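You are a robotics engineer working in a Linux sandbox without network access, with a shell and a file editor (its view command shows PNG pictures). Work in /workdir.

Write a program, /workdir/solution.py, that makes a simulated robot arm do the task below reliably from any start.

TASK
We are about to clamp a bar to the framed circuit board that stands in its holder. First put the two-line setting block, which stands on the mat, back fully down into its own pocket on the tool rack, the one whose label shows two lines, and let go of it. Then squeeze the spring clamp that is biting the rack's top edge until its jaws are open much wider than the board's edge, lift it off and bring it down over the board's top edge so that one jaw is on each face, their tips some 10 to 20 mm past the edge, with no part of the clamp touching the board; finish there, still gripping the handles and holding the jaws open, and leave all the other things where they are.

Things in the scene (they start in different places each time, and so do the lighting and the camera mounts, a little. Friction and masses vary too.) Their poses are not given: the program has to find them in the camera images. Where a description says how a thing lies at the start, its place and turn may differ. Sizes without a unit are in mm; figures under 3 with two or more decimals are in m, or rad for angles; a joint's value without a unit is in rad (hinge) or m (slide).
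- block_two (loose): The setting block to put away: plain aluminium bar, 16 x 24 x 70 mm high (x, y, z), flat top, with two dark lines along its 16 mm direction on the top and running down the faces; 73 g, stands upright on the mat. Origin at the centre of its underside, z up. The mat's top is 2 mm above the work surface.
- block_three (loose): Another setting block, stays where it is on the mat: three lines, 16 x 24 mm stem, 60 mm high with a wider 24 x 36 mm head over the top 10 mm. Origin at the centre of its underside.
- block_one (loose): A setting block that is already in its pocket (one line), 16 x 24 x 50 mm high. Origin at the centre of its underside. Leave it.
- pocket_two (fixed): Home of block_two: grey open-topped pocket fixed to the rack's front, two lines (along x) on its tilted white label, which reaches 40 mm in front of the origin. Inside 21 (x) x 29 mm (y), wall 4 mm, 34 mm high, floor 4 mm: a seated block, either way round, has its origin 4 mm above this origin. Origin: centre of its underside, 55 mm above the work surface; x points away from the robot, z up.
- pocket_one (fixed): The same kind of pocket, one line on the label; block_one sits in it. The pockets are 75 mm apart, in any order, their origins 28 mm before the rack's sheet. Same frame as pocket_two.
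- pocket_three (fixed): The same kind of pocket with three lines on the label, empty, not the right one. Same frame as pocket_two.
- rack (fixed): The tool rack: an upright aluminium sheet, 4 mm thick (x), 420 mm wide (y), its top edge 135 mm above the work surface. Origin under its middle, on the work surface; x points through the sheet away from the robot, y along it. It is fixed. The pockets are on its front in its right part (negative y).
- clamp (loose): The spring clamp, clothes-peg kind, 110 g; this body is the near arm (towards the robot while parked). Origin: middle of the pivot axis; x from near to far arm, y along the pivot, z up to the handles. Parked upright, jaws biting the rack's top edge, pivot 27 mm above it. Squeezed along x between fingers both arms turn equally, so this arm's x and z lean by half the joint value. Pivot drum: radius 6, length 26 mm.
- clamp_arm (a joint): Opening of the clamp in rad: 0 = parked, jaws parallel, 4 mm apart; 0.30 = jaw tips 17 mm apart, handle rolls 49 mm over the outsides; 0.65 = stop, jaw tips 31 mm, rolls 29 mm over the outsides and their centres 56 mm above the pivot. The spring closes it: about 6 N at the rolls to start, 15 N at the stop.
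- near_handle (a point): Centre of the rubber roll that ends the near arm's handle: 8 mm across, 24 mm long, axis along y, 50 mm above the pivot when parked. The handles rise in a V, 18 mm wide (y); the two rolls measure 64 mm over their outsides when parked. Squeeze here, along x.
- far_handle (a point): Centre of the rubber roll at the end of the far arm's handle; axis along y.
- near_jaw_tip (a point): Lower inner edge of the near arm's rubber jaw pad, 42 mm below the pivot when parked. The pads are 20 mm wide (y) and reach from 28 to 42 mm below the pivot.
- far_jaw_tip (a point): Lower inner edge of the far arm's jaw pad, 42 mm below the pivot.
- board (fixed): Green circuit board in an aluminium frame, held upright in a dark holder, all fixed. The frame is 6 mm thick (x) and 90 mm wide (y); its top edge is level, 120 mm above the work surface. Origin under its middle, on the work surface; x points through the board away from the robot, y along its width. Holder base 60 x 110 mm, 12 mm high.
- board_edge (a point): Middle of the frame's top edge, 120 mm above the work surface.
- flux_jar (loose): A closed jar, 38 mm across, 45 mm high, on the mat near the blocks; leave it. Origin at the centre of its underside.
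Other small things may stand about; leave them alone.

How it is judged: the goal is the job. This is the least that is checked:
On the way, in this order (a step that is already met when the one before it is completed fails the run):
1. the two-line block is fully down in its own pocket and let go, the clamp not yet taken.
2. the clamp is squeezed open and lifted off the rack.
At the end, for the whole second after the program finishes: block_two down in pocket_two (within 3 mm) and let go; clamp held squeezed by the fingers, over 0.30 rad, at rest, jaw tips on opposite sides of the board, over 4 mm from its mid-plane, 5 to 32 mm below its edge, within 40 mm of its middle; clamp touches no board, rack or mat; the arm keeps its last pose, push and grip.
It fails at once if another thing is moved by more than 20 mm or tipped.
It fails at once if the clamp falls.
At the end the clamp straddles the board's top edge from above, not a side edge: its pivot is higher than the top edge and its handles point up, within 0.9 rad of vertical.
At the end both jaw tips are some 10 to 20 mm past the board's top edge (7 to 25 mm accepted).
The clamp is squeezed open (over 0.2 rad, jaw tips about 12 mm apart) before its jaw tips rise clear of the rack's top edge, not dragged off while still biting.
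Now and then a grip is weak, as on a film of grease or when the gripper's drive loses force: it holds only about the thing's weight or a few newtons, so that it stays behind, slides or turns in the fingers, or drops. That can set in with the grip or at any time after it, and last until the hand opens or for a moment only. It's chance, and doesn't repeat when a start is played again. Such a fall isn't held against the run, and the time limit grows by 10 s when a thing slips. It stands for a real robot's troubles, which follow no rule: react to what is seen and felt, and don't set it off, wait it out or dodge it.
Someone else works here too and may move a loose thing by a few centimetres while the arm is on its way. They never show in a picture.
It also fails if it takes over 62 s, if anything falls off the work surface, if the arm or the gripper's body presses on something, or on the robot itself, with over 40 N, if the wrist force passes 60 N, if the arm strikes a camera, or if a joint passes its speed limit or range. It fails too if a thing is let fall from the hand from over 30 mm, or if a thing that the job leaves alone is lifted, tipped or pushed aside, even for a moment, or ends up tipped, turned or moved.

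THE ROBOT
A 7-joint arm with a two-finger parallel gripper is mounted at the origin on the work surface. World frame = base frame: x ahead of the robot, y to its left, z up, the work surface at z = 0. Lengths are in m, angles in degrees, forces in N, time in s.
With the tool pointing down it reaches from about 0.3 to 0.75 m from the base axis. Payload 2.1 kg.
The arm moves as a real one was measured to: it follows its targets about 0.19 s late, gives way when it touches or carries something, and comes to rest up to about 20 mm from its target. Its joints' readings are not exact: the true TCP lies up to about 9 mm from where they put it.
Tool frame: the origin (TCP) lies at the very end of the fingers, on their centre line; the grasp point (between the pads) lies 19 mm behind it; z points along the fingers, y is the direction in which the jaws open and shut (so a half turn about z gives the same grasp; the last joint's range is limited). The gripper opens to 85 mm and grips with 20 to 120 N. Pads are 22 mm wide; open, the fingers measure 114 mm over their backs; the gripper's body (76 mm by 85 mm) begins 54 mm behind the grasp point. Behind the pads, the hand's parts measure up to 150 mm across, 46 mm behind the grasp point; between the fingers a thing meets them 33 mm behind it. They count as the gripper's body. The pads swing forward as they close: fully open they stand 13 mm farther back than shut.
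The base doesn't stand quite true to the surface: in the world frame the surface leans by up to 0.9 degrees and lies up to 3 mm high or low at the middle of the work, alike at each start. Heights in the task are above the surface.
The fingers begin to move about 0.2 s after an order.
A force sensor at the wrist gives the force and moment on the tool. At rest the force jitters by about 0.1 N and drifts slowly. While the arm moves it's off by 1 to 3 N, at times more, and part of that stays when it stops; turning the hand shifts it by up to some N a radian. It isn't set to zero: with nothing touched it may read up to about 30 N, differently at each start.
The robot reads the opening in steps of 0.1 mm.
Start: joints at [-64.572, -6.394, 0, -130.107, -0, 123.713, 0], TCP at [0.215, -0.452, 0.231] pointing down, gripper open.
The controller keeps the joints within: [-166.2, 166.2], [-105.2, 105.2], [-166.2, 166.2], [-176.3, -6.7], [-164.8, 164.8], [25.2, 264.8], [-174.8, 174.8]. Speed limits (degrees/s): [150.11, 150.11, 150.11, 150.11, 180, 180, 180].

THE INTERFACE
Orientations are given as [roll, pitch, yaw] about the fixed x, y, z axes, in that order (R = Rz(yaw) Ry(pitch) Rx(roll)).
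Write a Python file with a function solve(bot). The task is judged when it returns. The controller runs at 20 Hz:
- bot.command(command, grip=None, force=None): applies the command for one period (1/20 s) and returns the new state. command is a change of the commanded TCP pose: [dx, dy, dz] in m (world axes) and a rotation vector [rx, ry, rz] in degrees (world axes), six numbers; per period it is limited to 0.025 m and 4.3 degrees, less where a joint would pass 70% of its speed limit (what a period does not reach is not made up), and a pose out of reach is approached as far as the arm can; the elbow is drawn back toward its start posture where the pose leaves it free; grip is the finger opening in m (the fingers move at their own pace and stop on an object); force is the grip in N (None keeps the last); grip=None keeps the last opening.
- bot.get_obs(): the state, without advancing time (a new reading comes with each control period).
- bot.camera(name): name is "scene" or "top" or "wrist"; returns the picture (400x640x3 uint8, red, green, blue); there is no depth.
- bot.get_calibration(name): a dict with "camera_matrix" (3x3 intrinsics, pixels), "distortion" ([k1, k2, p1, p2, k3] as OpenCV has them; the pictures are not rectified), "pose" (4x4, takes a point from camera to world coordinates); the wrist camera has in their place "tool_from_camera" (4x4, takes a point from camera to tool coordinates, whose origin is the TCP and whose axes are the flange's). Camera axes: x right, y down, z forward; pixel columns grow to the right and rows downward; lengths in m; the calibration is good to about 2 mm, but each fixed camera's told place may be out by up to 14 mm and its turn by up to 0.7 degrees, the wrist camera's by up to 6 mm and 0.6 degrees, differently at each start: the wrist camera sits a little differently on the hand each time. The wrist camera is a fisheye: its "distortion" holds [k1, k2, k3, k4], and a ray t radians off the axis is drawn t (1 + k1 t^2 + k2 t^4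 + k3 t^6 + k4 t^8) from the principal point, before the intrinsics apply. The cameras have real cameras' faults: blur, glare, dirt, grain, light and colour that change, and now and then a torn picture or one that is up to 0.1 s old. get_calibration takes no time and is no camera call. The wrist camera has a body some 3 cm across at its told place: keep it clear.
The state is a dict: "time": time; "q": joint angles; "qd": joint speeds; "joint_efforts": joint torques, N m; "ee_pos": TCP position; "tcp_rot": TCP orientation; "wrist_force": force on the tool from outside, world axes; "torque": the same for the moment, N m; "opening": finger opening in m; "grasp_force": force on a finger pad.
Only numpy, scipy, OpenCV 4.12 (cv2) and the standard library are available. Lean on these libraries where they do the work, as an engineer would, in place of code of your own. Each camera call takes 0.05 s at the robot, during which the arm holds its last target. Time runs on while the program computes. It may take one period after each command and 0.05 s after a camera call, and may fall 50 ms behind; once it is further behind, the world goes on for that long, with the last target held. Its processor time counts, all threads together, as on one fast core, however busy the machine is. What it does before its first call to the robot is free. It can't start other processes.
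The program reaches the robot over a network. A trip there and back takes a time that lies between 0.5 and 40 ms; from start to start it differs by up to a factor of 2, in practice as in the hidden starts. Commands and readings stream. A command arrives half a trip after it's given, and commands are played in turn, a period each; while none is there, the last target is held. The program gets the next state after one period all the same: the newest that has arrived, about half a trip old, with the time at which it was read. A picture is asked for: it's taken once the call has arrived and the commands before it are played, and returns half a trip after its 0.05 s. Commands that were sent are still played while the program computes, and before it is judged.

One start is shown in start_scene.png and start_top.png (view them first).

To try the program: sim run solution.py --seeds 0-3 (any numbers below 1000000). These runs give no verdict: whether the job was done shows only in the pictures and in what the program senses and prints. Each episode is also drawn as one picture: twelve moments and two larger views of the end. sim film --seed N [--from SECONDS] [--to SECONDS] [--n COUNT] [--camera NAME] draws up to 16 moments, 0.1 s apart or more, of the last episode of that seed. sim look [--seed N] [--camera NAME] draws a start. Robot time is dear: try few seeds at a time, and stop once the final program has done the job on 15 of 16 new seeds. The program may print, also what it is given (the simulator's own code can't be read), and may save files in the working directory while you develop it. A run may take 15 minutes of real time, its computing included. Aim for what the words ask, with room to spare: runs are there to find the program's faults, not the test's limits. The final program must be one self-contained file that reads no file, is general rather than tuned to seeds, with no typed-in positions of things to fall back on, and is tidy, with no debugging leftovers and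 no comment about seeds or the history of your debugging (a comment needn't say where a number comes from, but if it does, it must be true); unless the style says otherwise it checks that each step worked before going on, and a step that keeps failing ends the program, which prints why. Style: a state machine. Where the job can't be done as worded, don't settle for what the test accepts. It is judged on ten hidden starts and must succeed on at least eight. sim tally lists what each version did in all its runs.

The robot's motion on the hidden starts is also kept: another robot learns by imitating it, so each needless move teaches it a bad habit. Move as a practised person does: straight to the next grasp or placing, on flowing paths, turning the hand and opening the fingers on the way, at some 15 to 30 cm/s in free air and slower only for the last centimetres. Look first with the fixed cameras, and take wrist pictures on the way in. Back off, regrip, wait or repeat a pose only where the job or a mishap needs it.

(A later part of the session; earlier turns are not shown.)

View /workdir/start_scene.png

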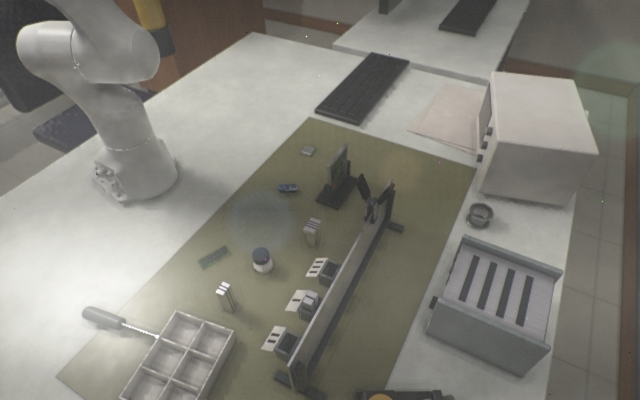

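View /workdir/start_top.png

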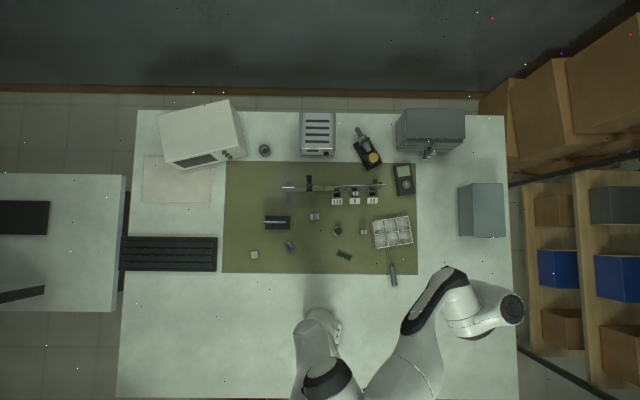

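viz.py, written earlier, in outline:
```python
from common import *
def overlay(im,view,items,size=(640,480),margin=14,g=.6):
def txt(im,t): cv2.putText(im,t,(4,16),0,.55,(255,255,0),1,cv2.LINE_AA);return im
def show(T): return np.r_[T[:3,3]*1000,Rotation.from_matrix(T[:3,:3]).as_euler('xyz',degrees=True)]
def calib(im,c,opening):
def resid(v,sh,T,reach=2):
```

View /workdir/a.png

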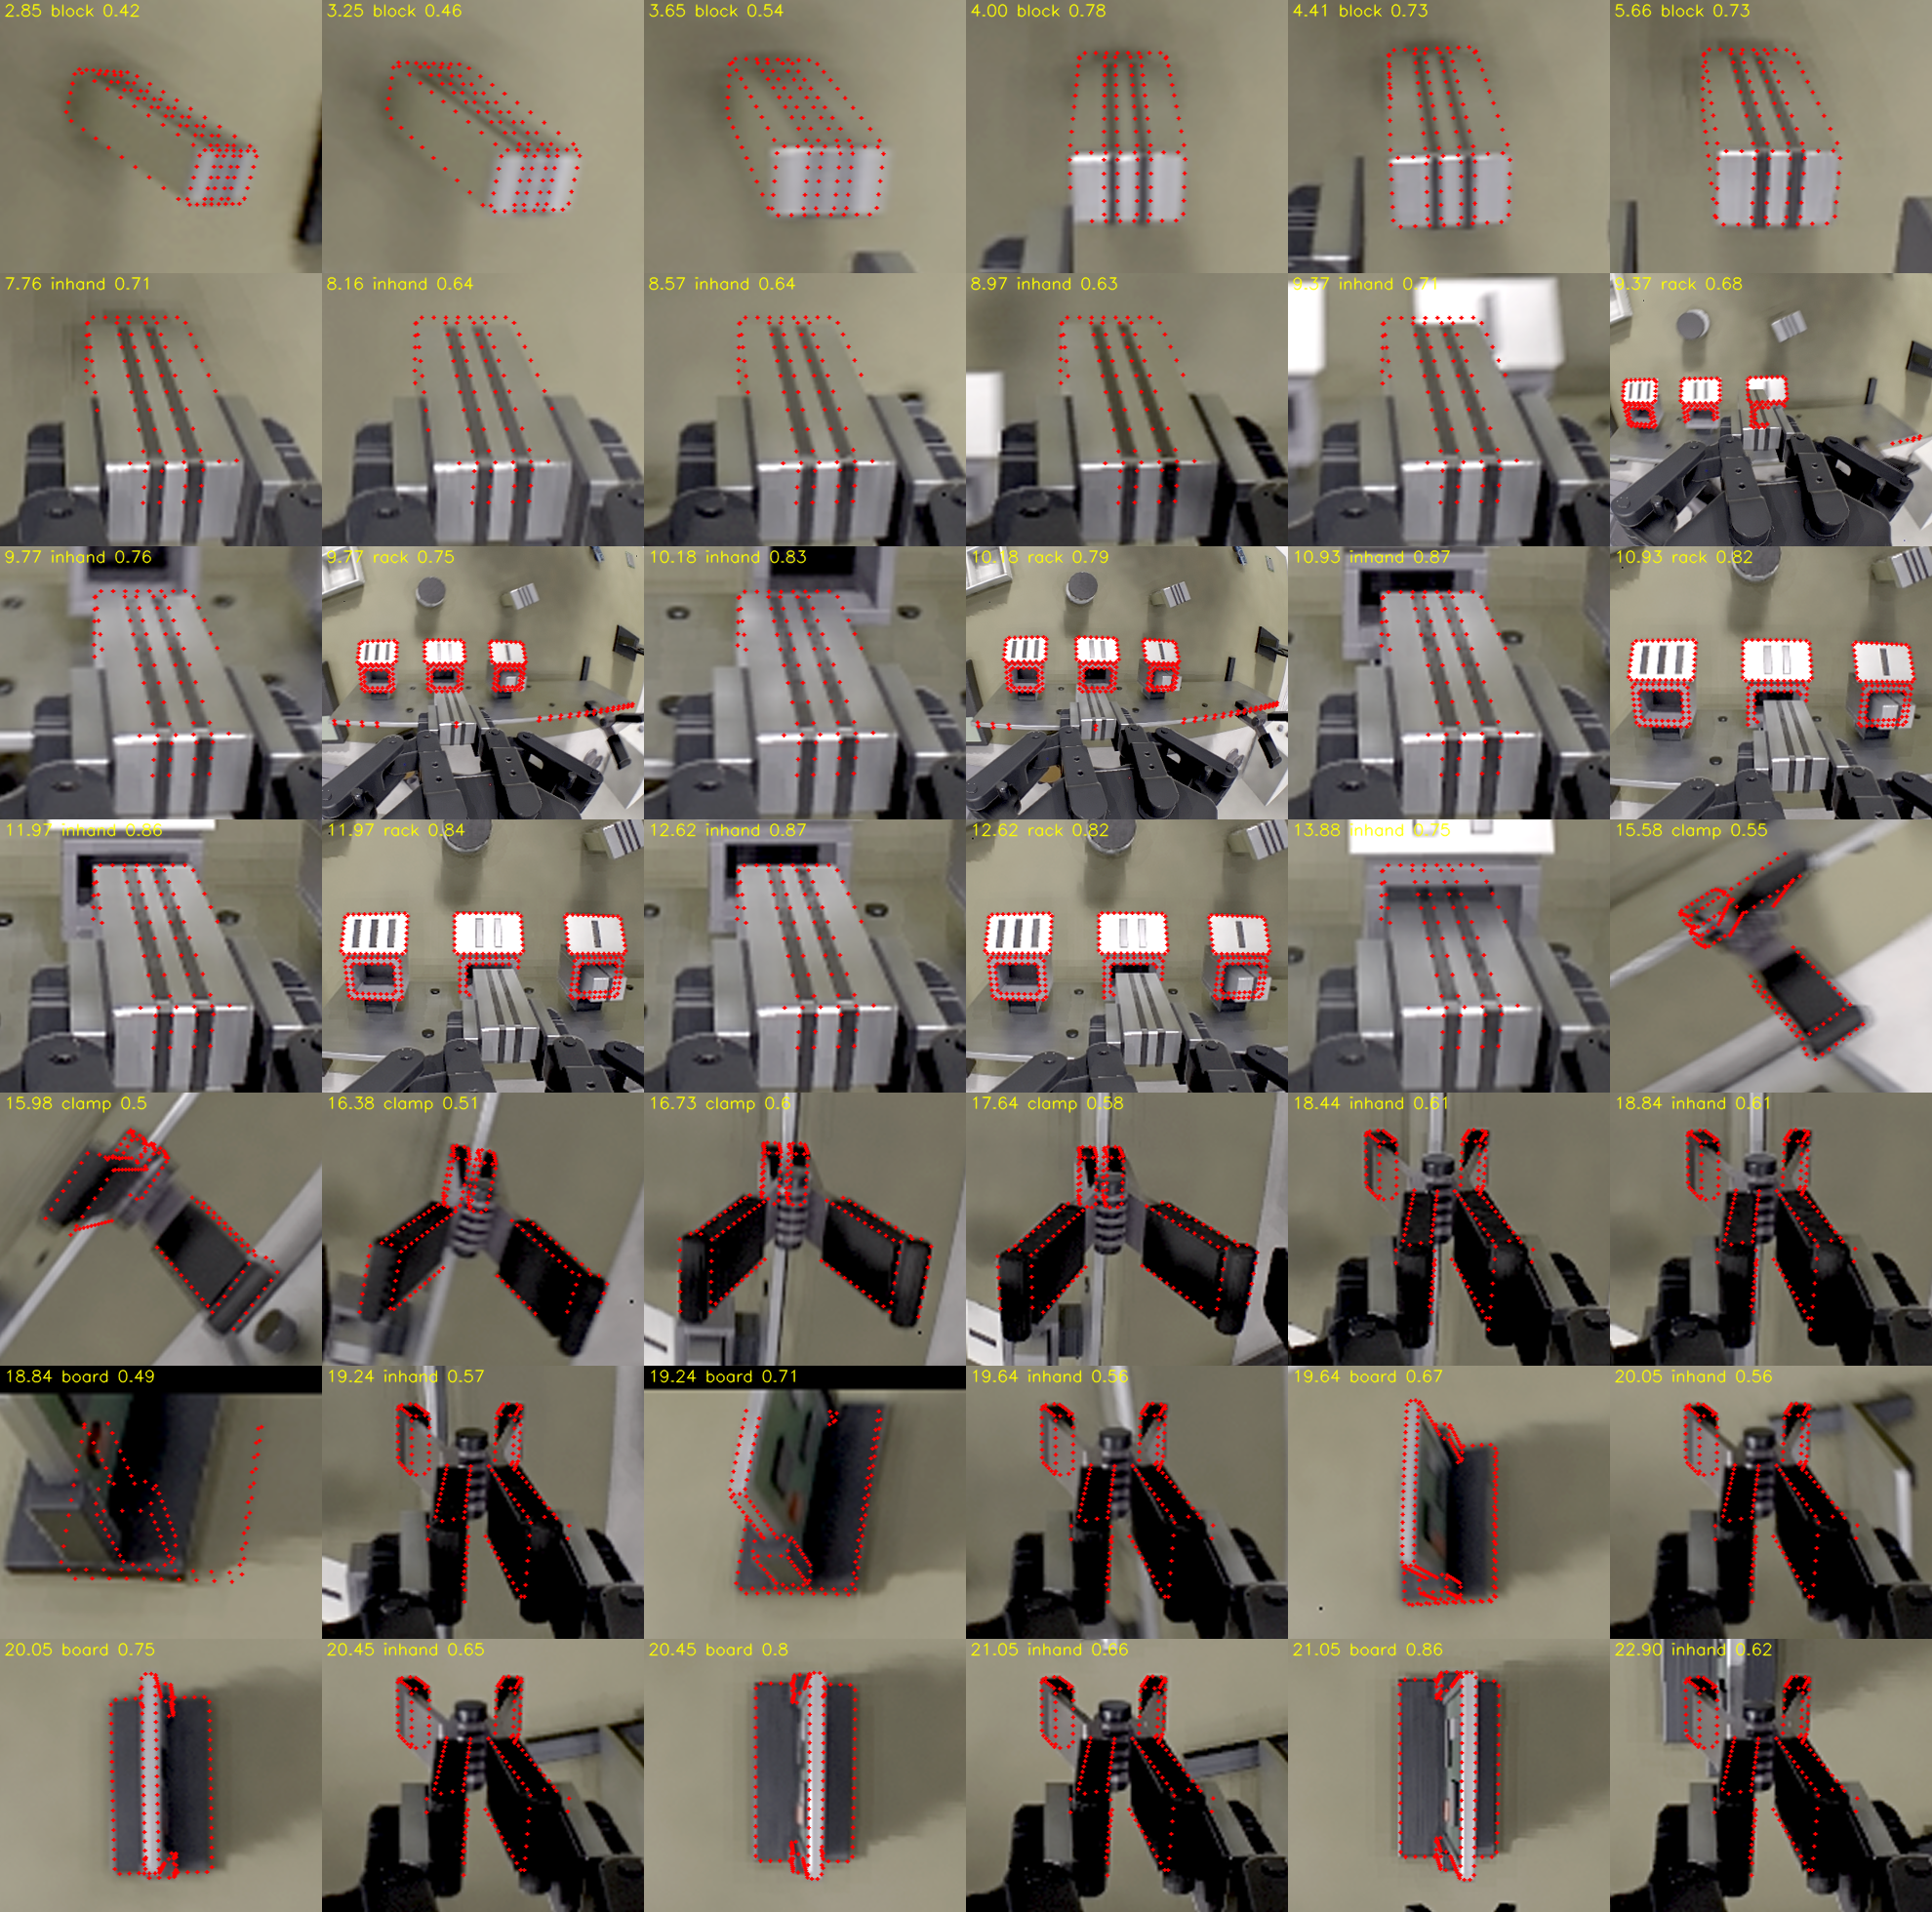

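```bash
cd /workdir; cat > idn.py <<'E'
from viz import *
from scipy.optimize import least_squares
DH=[(0,.333,0),(0,0,-90),(0,.316,90),(.0825,0,90),(-.0825,.384,-90),(0,0,90),(.088,0,90)]
def frames(q):
    T=np.eye(4);F=[]
    for (a,d,al),t in zip(DH,q): T=T@pose((a,0,0),roll=al*DEG)@pose((0,0,d),t);F.append(T)
    return np.array(F)
def jac(q,p):
    F=frames(q);z=F[:,:3,2];return np.vstack([np.cross(z,p-F[:,:3,3]).T,z.T])
def data(name):
    if name=='s':
        cal,log,ims=pickle.load(open('d/survey.pkl','rb'));O=[l[2] for l in log];C=[pose(l[0],l[1]*DEG,roll=np.pi) for l in log]
    else:
        L=pickle.load(open(f'd/run_{name}.pkl','rb'));O=L['obs'];C=[moved(l,t) for l,t,k in L['ticks']]
    t=np.array([o['time'] for o in O]);q=np.radians([o['q'] for o in O]);M=[toolT(o) for o in O]
    return t,q,M,C,O
if __name__=='__main__':
    t,q,M,C,O=data('s')
    for k in (0,100,200,400): print(show(inverse(frames(q[k])[-1])@M[k]))
    for k in range(0,260,3):
        J=jac(q[k],M[k][:3,3]);e=difference(C[k],M[k]);idx=[0,1,3,4,5,6]
        eq=np.linalg.solve(J[:,idx],e);qd=np.radians(O[k]['qd'])
        print(f'{t[k]:.2f}',np.degrees(eq-.19*qd[idx]),np.degrees(qd).round(1),round(np.degrees(q[k,2]),2))
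E
python3 idn.py
```

```text
[  0.   -0.  280.4   0.    0.   -0. ]
[  0.   -0.  280.4   0.   -0.    0. ]
[  0.   -0.  280.4   0.    0.    0. ]
[ -0.   -0.  280.4   0.   -0.    0. ]
0.05 [ 0.05 -0.33  0.    0.    0.02 -0.01] [ 0.   0.   0.  -0.1 -0.   0.1 -0.1] 0.0
0.20 [ 0.83 -0.96 -0.66 -0.02  0.06 -0.46] [-0.1 -0.   0.3 -0.1  0.1  0.   0. ] 0.0
0.35 [ 1.36 -2.27 -1.87  0.04  0.14 -0.93] [ 3.1  0.1  2.7 -0.7  0.  -0.1 -2.1] 0.24
0.50 [ 1.44 -3.36 -2.57  0.2   0.2  -1.03] [ 7.3 -2.7  5.6 -4.6 -0.  -0.1 -5.5] 0.88
0.65 [ 1.43 -3.36 -2.58  0.49  0.16 -1.27] [10.7 -8.7  7.6 -9.3 -0.1  0.  -7.6] 1.88
0.80 [ 1.44 -2.97 -2.28  0.91  0.02 -1.49] [ 13.7 -12.8   8.9 -12.1   0.1  -0.1  -9.1] 3.12
0.95 [ 1.42 -2.58 -1.93  0.53 -0.28 -1.38] [ 16.6 -13.9   9.8 -12.3   3.5  -0.  -11.1] 4.52
1.10 [ 1.35 -2.28 -1.53  0.4  -0.66 -1.34] [ 19.2 -12.7  10.3 -10.9   4.5  -0.  -11.6] 6.04
1.25 [ 1.23 -2.07 -1.19  0.37 -1.04 -1.35] [ 21.3 -10.   10.6  -8.    4.7  -0.1 -11.2] 7.62
1.40 [ 1.07 -1.84 -0.96  0.37 -1.13 -1.39] [ 22.4  -6.6  10.4  -4.1   4.3  -1.2 -10.5] 9.2
1.55 [ 0.87 -1.65 -0.81  0.41 -1.14 -1.39] [22.5 -2.8  9.7 -0.1  3.6 -1.6 -9.7] 10.71
1.70 [ 0.6  -1.16  0.19  0.52 -1.62 -1.37] [21.7 -0.5  8.6 -0.1  2.4 -0.1 -8.9] 12.09
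1.85 [ 0.32 -0.21  1.24  0.63 -1.82 -1.38] [19.9 -0.1  7.   0.8  1.1 -0.  -7.7] 13.26
2.00 [-0.04  0.8   1.65  0.77 -1.98 -1.36] [17.6  0.3  5.2  3.7 -0.1  0.  -6.6] 14.18
2.15 [-0.48  0.88  1.57  0.66 -1.92 -1.32] [14.9  3.5  2.7  6.  -0.  -0.7 -5.4] 14.78
2.30 [-0.94  0.39  1.35  0.51 -1.92 -1.22] [11.8  5.7  0.1  6.   0.1 -0.5 -4. ] 14.99
2.45 [-1.   -0.12  1.04  0.48 -1.96 -1.3 ] [ 6.2  4.9  0.1  4.3  0.  -0.2 -1.7] 15.0
2.60 [-1.05 -0.18  1.14  0.46 -2.02 -1.39] [ 3.7  2.4 -2.5  1.6  0.   0.1 -0.5] 14.91
2.75 [-1.14  0.01  1.3   0.27 -1.95 -1.1 ] [ 4.5  0.5 -5.3  0.2 -0.  -0.2 -0.7] 14.26
2.90 [-1.04  0.13  1.33  0.04 -1.93 -1.01] [ 4.7  0.  -5.  -0.  -0.  -0.2  0. ] 13.47
3.10 [-0.79  0.17  1.26 -0.23 -1.86 -0.7 ] [ 4.1  0.1 -3.8  0.  -0.   0.   0. ] 12.56
3.25 [ 0.58  0.03  0.33 -0.33 -0.97  0.86] [ 4.3  0.6 -2.1 -0.   0.   0.1  0. ] 12.15
3.40 [ 1.4  -0.61 -1.3  -0.31  0.78  2.85] [10.6  2.8 -0.1 -0.4  0.   0.1  4.1] 12.06
3.55 [ 1.96 -0.76 -1.76 -0.19  2.65  1.89] [15.8  3.2  5.  -5.6  0.1  2.1 19. ] 12.27
3.70 [ 2.18 -0.62 -1.06  0.07  1.27  0.91] [ 17.4   5.   11.9 -10.2   0.   14.9  27.2] 13.62
3.85 [ 1.72 -0.4  -0.46  0.13  0.72  0.35] [18.3  8.  12.8 -9.1 -0.1 17.6 29.6] 15.53
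4.00 [ 1.06 -0.34 -0.18 -0.12  0.52  0.15] [17.3 10.9 10.7 -5.3 -0.1 16.3 27.7] 17.33
4.15 [ 0.17 -0.56 -0.2  -0.55  0.48  0.15] [15.2 12.   6.7 -1.3 -0.  12.7 22.3] 18.66
4.30 [-1.02 -1.04 -0.2  -0.82  0.24  0.16] [12.3  9.7  0.9  0.   0.   8.4 13.6] 19.24
4.45 [-0.66 -0.96 -0.18 -0.68  0.47  0.76] [ 3.9  3.9 -0.2  0.1 -0.6  2.7  3.9] 19.25
4.60 [-0.93 -0.43 -0.17 -0.6   0.85  1.37] [ 4.7 -0.  -6.1  0.  -0.9 -0.  -0. ] 18.75
4.75 [-0.86 -0.41 -0.16 -0.61  0.85  1.47] [ 5.6  0.  -6.7 -0.  -0.9 -0.   0.1] 17.75
4.90 [-0.85 -0.38 -0.18 -0.68  0.85  1.49] [ 5.9  0.  -5.8  0.  -0.7 -0.   0.5] 16.81
5.10 [-0.45  0.62 -0.69 -0.92  2.22  3.31] [ 3.7  0.2 -3.5  0.1 -0.9  0.8  7.3] 15.87
5.25 [-0.37  1.31 -0.95 -0.65  2.36  2.45] [ 3.3  6.5 -2.8 -3.3 -4.3 12.8 34.7] 15.38
5.40 [-0.53  0.51 -0.1  -0.27  0.85  0.52] [ 3.6 15.6 -2.9 -7.1 -7.2 23.  50.3] 14.97
5.55 [-0.83 -1.48  0.17 -0.11 -0.58 -1.21] [ 4.5 19.2 -4.9 -4.1 -6.2 20.1 40.8] 14.39
5.70 [-0.73 -2.22 -0.32 -0.7  -0.28  0.56] [ 4.3 10.9 -5.3 -0.1 -0.7  7.6 11.3] 13.61
5.85 [-0.58 -0.94 -0.35 -0.79  0.66  1.54] [ 4.2  0.1 -4.8  0.1 -0.   0.1  2. ] 12.86
6.00 [-0.57 -0.91 -0.35 -0.76  0.64  1.59] [ 4.3 -0.  -4.1  0.1 -0.1  0.   0.7] 12.21
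6.15 [-0.57 -0.91 -0.31 -0.75  0.64  1.6 ] [ 4.1 -0.1 -4.  -0.2  0.  -0.1  0.3] 11.6
6.36 [-1.21 -2.39  0.08 -0.33 -1.3  -2.04] [ 2.3 -0.1 -2.9  0.1  0.   0.  -0. ] 10.93
6.51 [-2.62 -4.19  0.31  0.6  -5.04 -3.51] [  0.1  -6.2  -7.7   3.7   0.1  -3.4 -29.2] 10.21
6.66 [-3.4  -3.52 -0.77  1.09 -2.28 -1.39] [  0.1 -16.7 -17.4  13.1   0.1 -29.9 -55. ] 8.27
6.81 [-2.02 -1.19 -1.28  0.79 -0.11  0.8 ] [ -3.4 -20.5 -15.3  16.4  -0.1 -34.2 -55.6] 5.69
6.96 [-0.28  0.65 -1.11  0.43  0.76  2.1 ] [ -2.6 -14.9  -9.1   9.9  -0.1 -20.7 -32.9] 3.82
7.11 [ 0.11  0.25  0.24  0.3  -1.   -0.31] [-0.  -4.5 -0.5 -0.  -0.1 -3.1 -5.7] 3.08
7.26 [ 0.11 -0.5   0.22  0.26 -1.34 -0.85] [-0.1  0.1 -0.1  0.   0.1 -0.5 -1. ] 3.08
7.41 [ 0.1  -0.49  0.24  0.28 -1.41 -0.93] [-0.   0.   0.1 -0.1 -0.1  0.  -0.2] 3.08
7.61 [-0.1  -0.41  0.32  0.29 -1.42 -1.08] [ 0.3  0.  -0.2 -0.  -0.1  0.   0.1] 3.08
7.76 [-1.59  0.63  1.5   0.22 -1.53 -2.1 ] [ 0.1  0.1 -1.2  0.  -0.1 -0.  -2.1] 3.05
7.91 [-3.64  1.88  2.94  0.01 -1.8  -2.16] [ -0.1   3.5 -10.3   4.    0.   -0.  -11.2] 2.24
8.06 [-3.24  2.17  3.01 -0.16 -2.31 -1.35] [ -8.2  11.7 -12.3  14.4   0.1   0.  -20.5] 0.46
8.21 [-2.3   1.85  2.62 -0.07 -2.19 -0.6 ] [-12.5  19.6 -12.4  23.9   0.1  -3.5 -24.4] -1.41
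8.36 [-1.4   1.3   2.17  0.24 -2.12 -0.32] [-13.1  23.9 -10.   29.2   0.2  -5.6 -22.9] -3.12
8.51 [-0.54  0.55  1.53  0.65 -2.04 -0.35] [-12.   24.2  -6.4  30.    0.2  -6.5 -18.3] -4.36
8.66 [ 0.28 -0.35  0.64  0.92 -1.85 -0.36] [ -9.5  20.   -2.8  25.    0.1  -6.  -12.1] -5.06
8.81 [ 0.6  -0.99  0.08  0.96 -1.79 -0.63] [-4.6 11.5  0.1 13.8  0.  -3.3 -4.3] -5.23
8.96 [-0.04 -0.38  0.9   0.95 -1.95 -1.23] [-0.   2.9  0.4  3.3  0.  -1.  -0. ] -5.23
9.11 [-0.11  0.03  1.23  0.92 -1.9  -1.22] [ 0.1  0.   0.3  0.5  0.1 -0.7 -0. ] -5.18
9.26 [-0.17  0.04  1.23  0.91 -1.94 -1.21] [ 0.1 -0.   0.4  0.2  0.1 -0.2 -0. ] -5.12
9.46 [-0.06  0.28  1.06  0.93 -1.51 -1.22] [-0.8  0.1  0.9 -0.1 -0.1  0.1  0.1] -4.96
9.61 [ 0.08  0.87  0.11  0.98  0.49 -1.23] [-1.6  2.1  1.5 -0.1  0.   0.1 -0. ] -4.78
9.76 [ 0.14  0.28 -0.92  1.03  2.6  -1.28] [-1.8  8.2  1.6 -0.2  0.1  1.5  0.1] -4.54
9.91 [ 0.13 -0.84 -0.47  1.09  0.56 -1.27] [-1.6 11.4  1.6 -3.6  0.  13.1 -0.1] -4.29
10.06 [ 0.05 -1.82 -0.47  1.06  0.06 -1.29] [-1.3  8.8  1.4 -1.2 -0.   7.4  0.1] -4.06
10.21 [ 0.08 -1.15 -0.68  1.01  0.76 -1.27] [-1.3  1.3  1.1  0.  -0.1  0.9  0.1] -3.88
10.36 [ 0.05 -0.94 -0.67  0.95  0.8  -1.21] [-1.2  0.   1.1 -0.  -0.   0.4  0. ] -3.71
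10.51 [ 0.04 -0.93 -0.66  0.89  0.84 -1.17] [-1.1 -0.   1.1 -0.   0.   0.1 -0. ] -3.55
10.71 [-0.08 -1.53 -0.36  0.79 -0.04  0.75] [-0.4  0.   0.5 -0.   0.1 -0.1  0.2] -3.36
10.86 [-0.03 -3.19  0.58  0.69 -3.85  3.43] [-0.5 -3.3 -0.   1.6 -0.   0.1 23.6] -3.35
11.01 [-0.1  -3.08 -0.26  0.39 -2.84  1.32] [ -0.  -12.4  -0.1  12.    0.  -23.4  56.3] -3.35
11.16 [-0.09 -0.91 -1.12  0.25 -0.17 -0.72] [  0.  -18.6  -0.1  17.7   0.  -34.   61.5] -3.36
11.31 [-0.04  1.18 -1.09  0.21  1.02 -2.01] [  0.  -15.3  -0.2  11.3   0.  -22.1  37.6] -3.4
11.46 [-0.03  0.83  0.46  0.22 -0.87  0.27] [ 0.  -4.9 -0.  -0.2  0.  -3.1  9.1] -3.42
11.61 [-0.03 -0.26  0.43  0.21 -1.34  0.91] [ 0.   1.2 -0.  -0.   0.1  0.   1.9] -3.42
11.76 [-0.03 -0.36  0.4   0.23 -1.34  1.02] [0.  0.9 0.  0.1 0.  0.  0.6] -3.42
11.97 [ 0.05 -0.28  0.42  0.23 -1.34  1.44] [-0.  -0.  -0.2 -0.   0.  -0.   0.1] -3.42
12.12 [ 1.06 -0.47  0.24  0.16 -1.4   3.47] [-0.1 -0.   0.5  0.   0.1  0.  13.3] -3.41
12.27 [ 1.82 -0.84 -0.03  0.05 -1.47  3.21] [ 3.4 -0.   3.5 -0.   0.1 -0.  44.3] -3.06
12.42 [ 1.27 -1.11 -0.13 -0.09 -1.59  1.79] [10.5 -0.1  4.9 -0.1  0.1 -0.2 72.5] -2.43
12.57 [ 0.7  -1.14  0.09 -0.18 -1.77  0.46] [13.7 -0.1  5.6 -0.   0.1 -0.3 88.6] -1.62
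12.72 [ 0.34 -0.95  0.6  -0.27 -2.01 -0.44] [13.9  0.   5.3  0.2  0.1 -0.4 91.7] -0.78
12.87 [ 0.01 -0.59  0.84 -0.34 -1.89 -1.16] [12.6 -0.   4.1  1.8  0.1 -1.8 83.5] -0.06
13.02 [-0.35 -0.27  0.96 -0.39 -1.74 -1.71] [ 9.8  0.   2.8  2.4  0.  -2.2 63.8] 0.46
13.17 [-0.62 -0.15  0.95 -0.39 -1.71 -1.77] [ 5.2  0.   1.1  1.6  0.  -1.4 32.8] 0.75
13.32 [-0.01 -0.15  1.12 -0.36 -1.84  0.65] [-0.2  0.1 -0.3  0.1 -0.1 -0.2  6.2] 0.79
```

```bash
cd /workdir; cat > idn2.py <<'E'
from idn import *
Q0=np.radians([-64.572, -6.394, 0, -130.107, -0, 123.713, 0]);TCP=pose((0,0,.2804))
def ik(q,T,k,mode):
    for it in range(2):
        M=frames(q)[-1]@TCP;J=jac(q,M[:3,3]);P=np.linalg.pinv(J);d=P@difference(T,M)
        if it==0: d=d+(np.eye(7)-P@J)@((Q0-q)*mode)*k
        q=q+d
    return q
def qcmd(name,k,mode):
    t,q,M,C,O=data(name)
    if name!='s':
        off=difference(frames(Q0)[-1]@TCP,toolT(data('s')[4][0]));C=[moved(c,off) for c in C]
    out=[];x=Q0.copy();last=t[0]-.05
    for tt,c in zip(t,C): x=ik(x,c,k,mode);out.append(x)
    return t,np.array(out),q
def sim(t,u,q0,p):
    # p[...,5]: delay, wn, zeta, friction(deg), bias(deg)
    dt=.01;ts=np.arange(t[0],t[-1]+dt,dt);d,w,z,f,b=np.moveaxis(p,-1,0);f=f*DEG;b=b*DEG
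    U=np.stack([np.stack([np.interp(ts-d[i,j],t,u[:,j]) for j in range(7)],-1) for i in range(len(p))],1)
    x=q0+0*w;v=0*x;X=[]
    for k in range(len(ts)):
        X.append(x);v=v+dt*w*w*(U[k]+b-x);v=np.sign(v)*np.maximum(np.abs(v)-dt*w*w*f,0)/(1+2*z*w*dt);x=x+v*dt
    return np.array(X)[np.round((t-t[0])/dt).astype(int)]
def fitp(D,p,n=8):
    for it in range(n):
        h=np.array([.003,.2,.02,.02,.02]);P=np.array([p]+[p+np.eye(5)[i]*h for i in range(5)])
        R=np.concatenate([sim(t,u,q[0],P)-q[:,None] for t,u,q in D])/DEG
        for j in range(7):
            J=R[:,1:,j]-R[:,:1,j];p[j]-=np.clip(np.linalg.solve(J.T@J+1e-3*np.eye(5),J.T@R[:,0,j]),-12,12)*h
    return p,R[:,0].std(0)
if __name__=='__main__':
  for mode in (np.ones(7),np.eye(7)[2]):
    for k in (.02,.035,.05,.1):
        D=[qcmd(n,k,mode) for n in('s','3')]
        p,r=fitp(D,np.tile([.03,12,1,.5,0],(7,1)),6);print(mode,k,r)
  print(p)
E
python3 idn2.py
```

```text
[1. 1. 1. 1. 1. 1. 1.] 0.02 [8.13 0.97 8.06 0.56 3.33 0.44 3.17]
[1. 1. 1. 1. 1. 1. 1.] 0.035 [8.45 0.97 8.06 0.56 3.38 0.43 3.15]
[1. 1. 1. 1. 1. 1. 1.] 0.05 [8.45 0.98 8.06 0.56 3.35 0.43 3.15]
[1. 1. 1. 1. 1. 1. 1.] 0.1 [8.62 0.99 8.06 0.56 3.54 0.43 3.14]
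[0. 0. 1. 0. 0. 0. 0.] 0.02 [2.72 0.57 4.19 0.56 0.91 0.39 0.95]
[0. 0. 1. 0. 0. 0. 0.] 0.035 [0.41 0.55 0.51 0.55 0.33 0.37 0.45]
[0. 0. 1. 0. 0. 0. 0.] 0.05 [1.39 0.55 1.16 0.55 0.37 0.37 0.38]
[0. 0. 1. 0. 0. 0. 0.] 0.1 [3.98 0.56 3.81 0.55 0.9  0.36 0.64]
[[-0.19 15.31  2.44  1.94 -1.44]
 [ 0.14 11.64  0.74  0.45  0.85]
 [ 0.25 14.11 -0.22  1.73  1.44]
 [ 0.08 22.17  2.07  0.68  0.13]
 [ 0.14  7.23  0.17  1.06 -0.  ]
 [ 0.04  9.18  0.59  1.57  0.47]
 [ 0.07 19.52  1.04  1.25 -0.29]]
```

```bash
cd /workdir; cat >> viz.py <<'E'
def plot(rows,t,lim,W=1900,H=200):
    out=[]
    for R,l in zip(rows,lim if hasattr(lim,'__len__') else [lim]*len(rows)):
        im=np.full((H,W,3),255,np.uint8);X=(t-t[0])/(t[-1]-t[0])*(W-1)
        for y in(-.5,0,.5): cv2.line(im,(0,int(H/2-y*H/2)),(W,int(H/2-y*H/2)),(200,200,200))
        for s in range(int(t[0])+1,int(t[-1])+1): x=int(np.interp(s,t,X));cv2.line(im,(x,0),(x,H),(225,225,225));cv2.putText(im,str(s),(x,12),0,.4,(0,0,0))
        for r,c in zip(R,[(255,0,0),(0,150,0),(0,0,255),(0,0,0)]): cv2.polylines(im,[np.int32(np.c_[X,H/2-r/l*H/2])],False,c,1,cv2.LINE_AA)
        cv2.putText(im,f'+-{l}',(2,H-5),0,.5,(0,0,0));im[-1]=0;out.append(im)
    return np.vstack(out)
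E
cat > idn3.py <<'E'
from idn2 import *
D=[qcmd(n,.037,np.eye(7)[2]) for n in('s','3')]
for d in D:
    p,r=fitp([d],np.tile([.03,12,1,.5,0],(7,1)),14);print(p,r)
    t,u,q=d;x=sim(t,u,q[0],p[None])[:,0];ud=np.stack([np.interp(t-.15,t,u[:,j]) for j in range(7)],1)
    save('a.png' if d is D[0] else 'b.png',plot([[(ud-q)[:,j]/DEG,(ud-x)[:,j]/DEG,np.gradient(q[:,j],t)/DEG/10] for j in range(7)],t,3))
E
python3 idn3.py
```

View /workdir/b.png

```text
[[-0.06  6.19  0.49  0.82  0.08]
 [ 0.15 11.27  0.58  0.41  0.75]
 [-0.07  5.75  0.47  0.66 -0.03]
 [ 0.08 22.89  1.98  0.64  0.01]
 [-0.04 13.28  1.95  0.71 -0.13]
 [ 0.04  9.86  0.59  1.59  0.41]
 [ 0.04 14.17  0.96  1.28 -0.04]] [0.29 0.49 0.37 0.55 0.09 0.12 0.3 ]
[[ 0.03  9.53  0.47  0.82  0.19]
 [ 0.11 12.32  0.86  0.67  1.01]
 [-0.02  7.1   0.53  0.6  -0.28]
 [ 0.08 22.71  2.05  0.78  0.23]
 [ 0.05 14.05  0.8   1.08  0.19]
 [ 0.04  8.63  0.5   1.71  0.59]
 [ 0.    9.49  0.81  1.29 -0.35]] [0.24 0.54 0.37 0.53 0.32 0.49 0.48]
```

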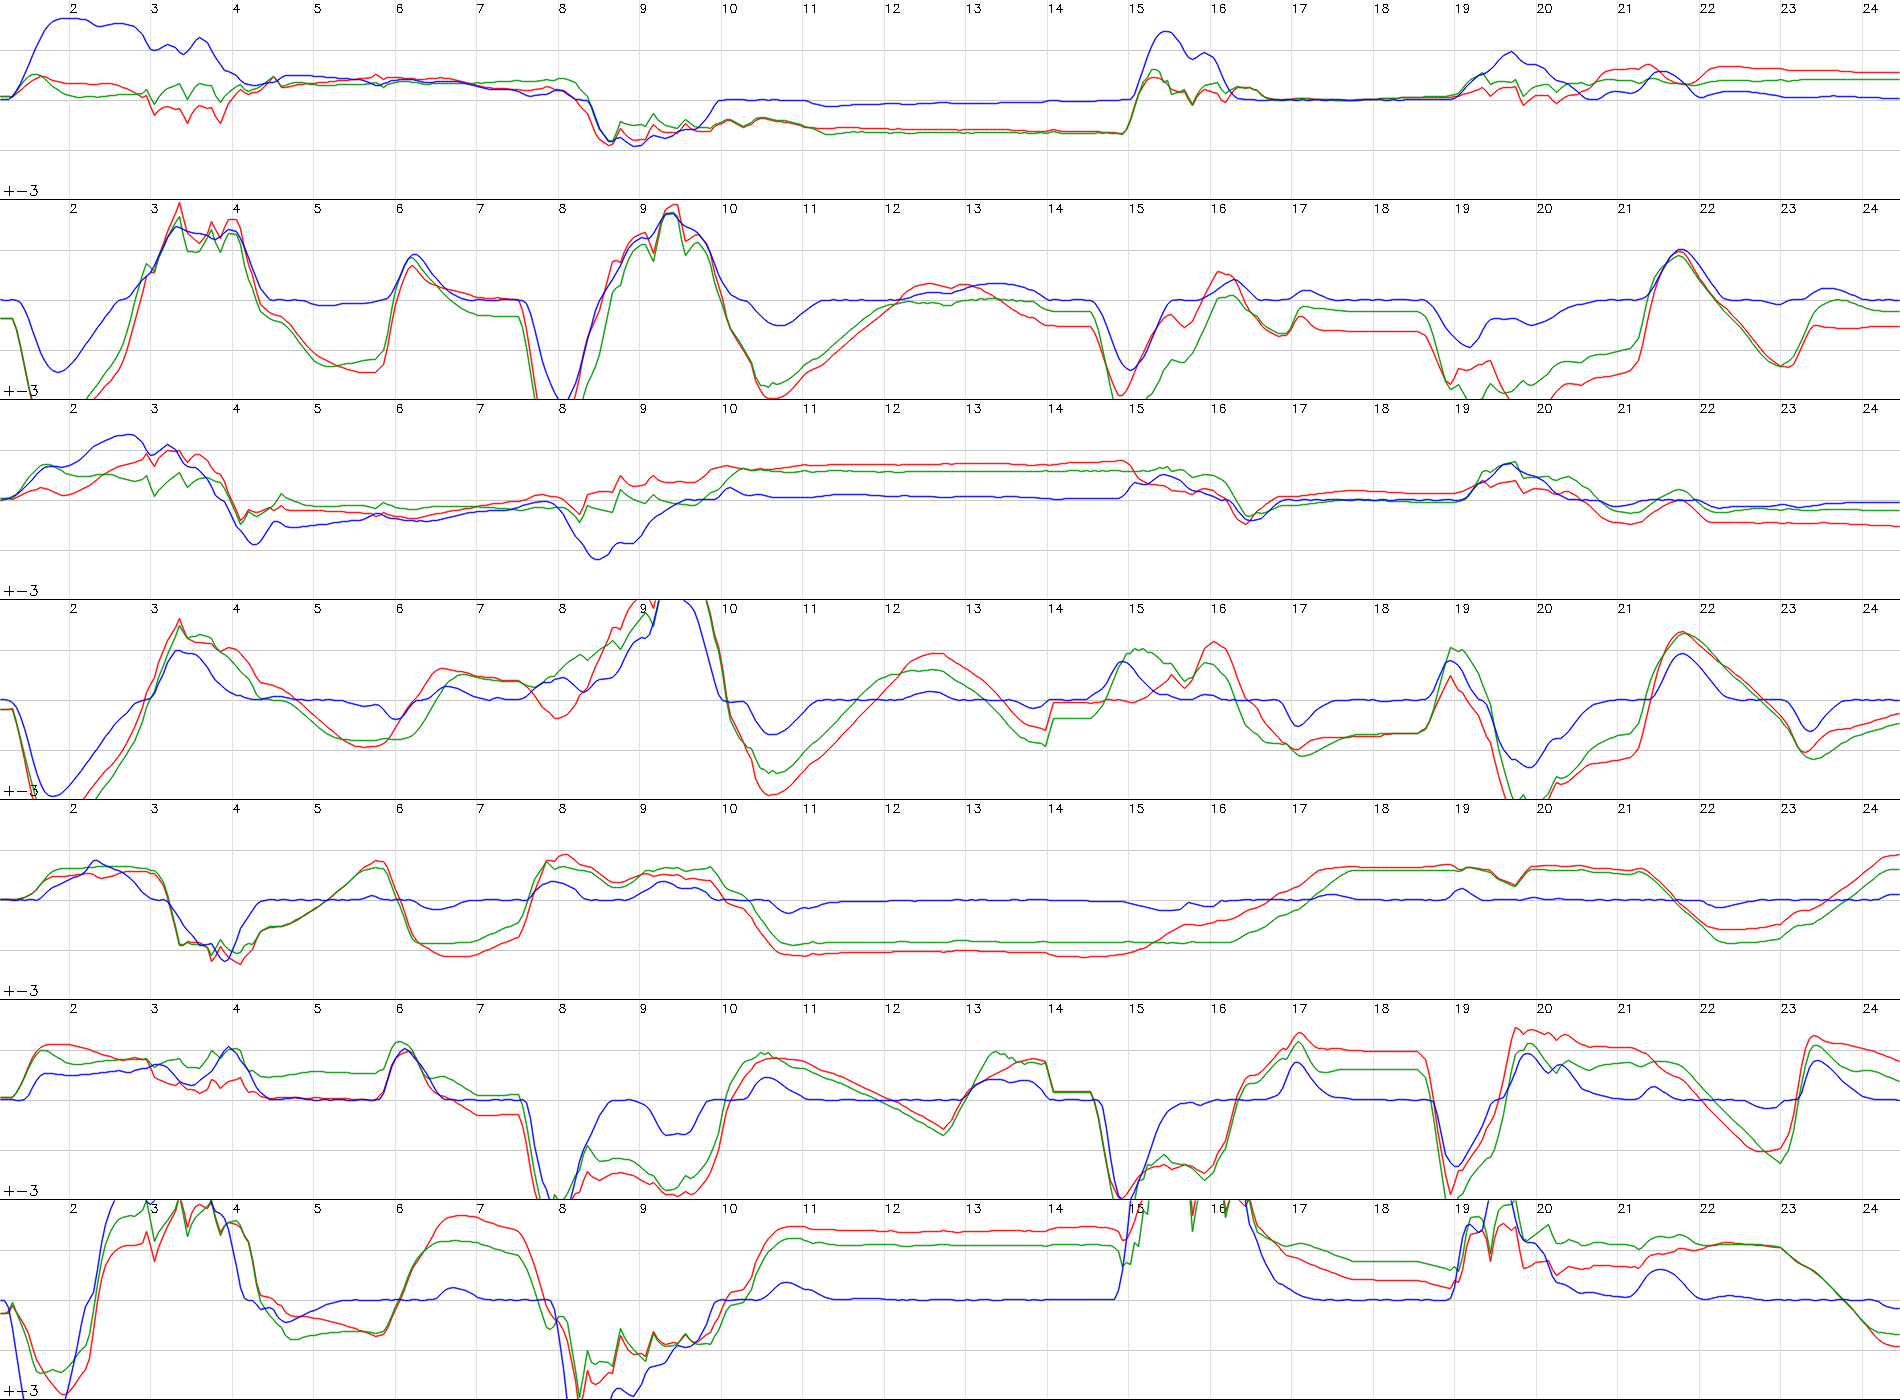

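```bash
cd /workdir; cat > idn4.py <<'E'
from idn2 import *
from scipy.signal import savgol_filter
names=('s','3')
def grav(q):
    F=frames(q);z=F[:,:3,2];cols=[]
    for i in range(1,7):
        m=(np.arange(7)<=i)
        cols.append(np.cross(z,F[i,:3,3]-F[:,:3,3])[:,2]*m*9.81)
        for a in range(3): cols.append(np.cross(z,F[i,:3,a])[:,2]*m*9.81)
    return np.array(cols).T
D=[(qcmd(n,.037,np.eye(7)[2]),data(n)[4]) for n in names]
for L in (.107,.2804):
 for delay in (-.05,-.025,0,.025,.05,.075):
    A=[];B=[]
    for (t,u,q),O in D:
        ud=np.stack([np.interp(t-delay,t,u[:,j]) for j in range(7)],1)
        for k in range(len(t)):
            if len(t)>440 and O is D[1][1] and t[k]>7: break
            J=jac(q[k],(frames(q[k])[-1]@pose((0,0,L)))[:3,3]);e=ud[k]-q[k];v=np.radians(O[k]['qd'])
            Kt,Kr=J[:3].T@J[:3],J[3:].T@J[3:]
            A.append(np.c_[np.diag(e),Kt@e,Kr@e,-np.diag(v),-Kt@v,-Kr@v,grav(q[k])]);B.append(O[k]['joint_efforts'])
    A=np.vstack(A);B=np.concatenate(B);x=np.linalg.lstsq(A,B,rcond=1e-9)[0]
    print(L,delay,x[:18],(A@x-B).reshape(-1,7).std(0))
E
python3 idn4.py
```

```text
0.107 -0.05 [ 32.97  19.43  20.98  12.67  27.92  15.23   2.79 149.69   6.58   6.09   3.24   3.87   1.76   4.39   1.57   0.22  24.51   1.54] [0.51 0.52 0.4  0.46 0.21 0.32 0.26]
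0.107 -0.025 [ 35.74  20.62  23.06  14.68  28.83  17.54   4.03 185.59   8.03   5.8    3.62   3.67   2.37   4.14   1.93   0.44  28.26   1.7 ] [0.46 0.45 0.36 0.4  0.19 0.27 0.23]
0.107 0 [ 38.39  21.44  25.18  17.05  29.32  19.86   5.63 235.13  10.     5.27   4.01   3.22   3.08   3.71   2.21   0.68  32.99   1.89] [0.4  0.37 0.32 0.33 0.17 0.21 0.18]
0.107 0.025 [ 40.49  22.28  27.17  19.38  29.44  21.83   6.93 294.78  12.14   4.47   4.44   2.55   3.67   3.09   2.27   0.78  36.88   2.01] [0.34 0.28 0.28 0.25 0.16 0.15 0.13]
0.107 0.05 [ 42.34  22.92  29.03  21.51  29.12  23.29   7.71 373.37  14.48   3.39   5.     1.48   4.21   2.31   2.13   0.73  40.82   2.06] [0.28 0.18 0.26 0.15 0.15 0.09 0.07]
0.107 0.075 [ 43.41  24.29  30.13  22.41  28.65  23.96   7.2  448.49  16.34   2.14   5.66   0.23   4.3    1.46   1.72   0.47  40.67   1.94] [0.28 0.16 0.29 0.14 0.15 0.08 0.07]
0.2804 -0.05 [ 37.12  26.41  23.39  10.59  26.82  15.8    3.94 128.86   4.8    6.82   4.53   4.17   1.22   4.87   1.92   0.46  20.34   1.16] [0.49 0.54 0.38 0.51 0.26 0.3  0.25]
0.2804 -0.025 [ 40.78  29.77  25.68  12.33  27.48  18.29   5.74 156.79   5.25   6.64   5.24   4.04   1.8    4.55   2.34   0.76  22.89   1.15] [0.45 0.47 0.35 0.46 0.24 0.26 0.22]
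0.2804 0 [ 44.53  33.83  28.05  14.3   27.74  20.97   8.19 193.38   5.52   6.26   6.09   3.73   2.46   4.04   2.72   1.11  25.84   1.09] [0.4  0.39 0.33 0.41 0.23 0.23 0.18]
0.2804 0.025 [ 47.83  38.93  30.19  16.16  27.67  23.55  10.55 234.23   5.38   5.59   7.01   3.22   3.01   3.35   2.91   1.31  27.65   0.95] [0.36 0.32 0.32 0.36 0.22 0.21 0.14]
0.2804 0.05 [ 50.83  45.41  32.18  17.66  27.28  25.98  12.72 282.83   4.65   4.66   8.13   2.43   3.47   2.51   2.94   1.36  28.77   0.73] [0.35 0.23 0.34 0.32 0.21 0.22 0.1 ]
0.2804 0.075 [ 52.62  52.21  32.98  18.33  26.79  27.48  13.48 322.08   4.01   3.48   8.95   1.44   3.54   1.62   2.64   1.13  26.53   0.55] [0.39 0.24 0.41 0.33 0.2  0.25 0.11]
```

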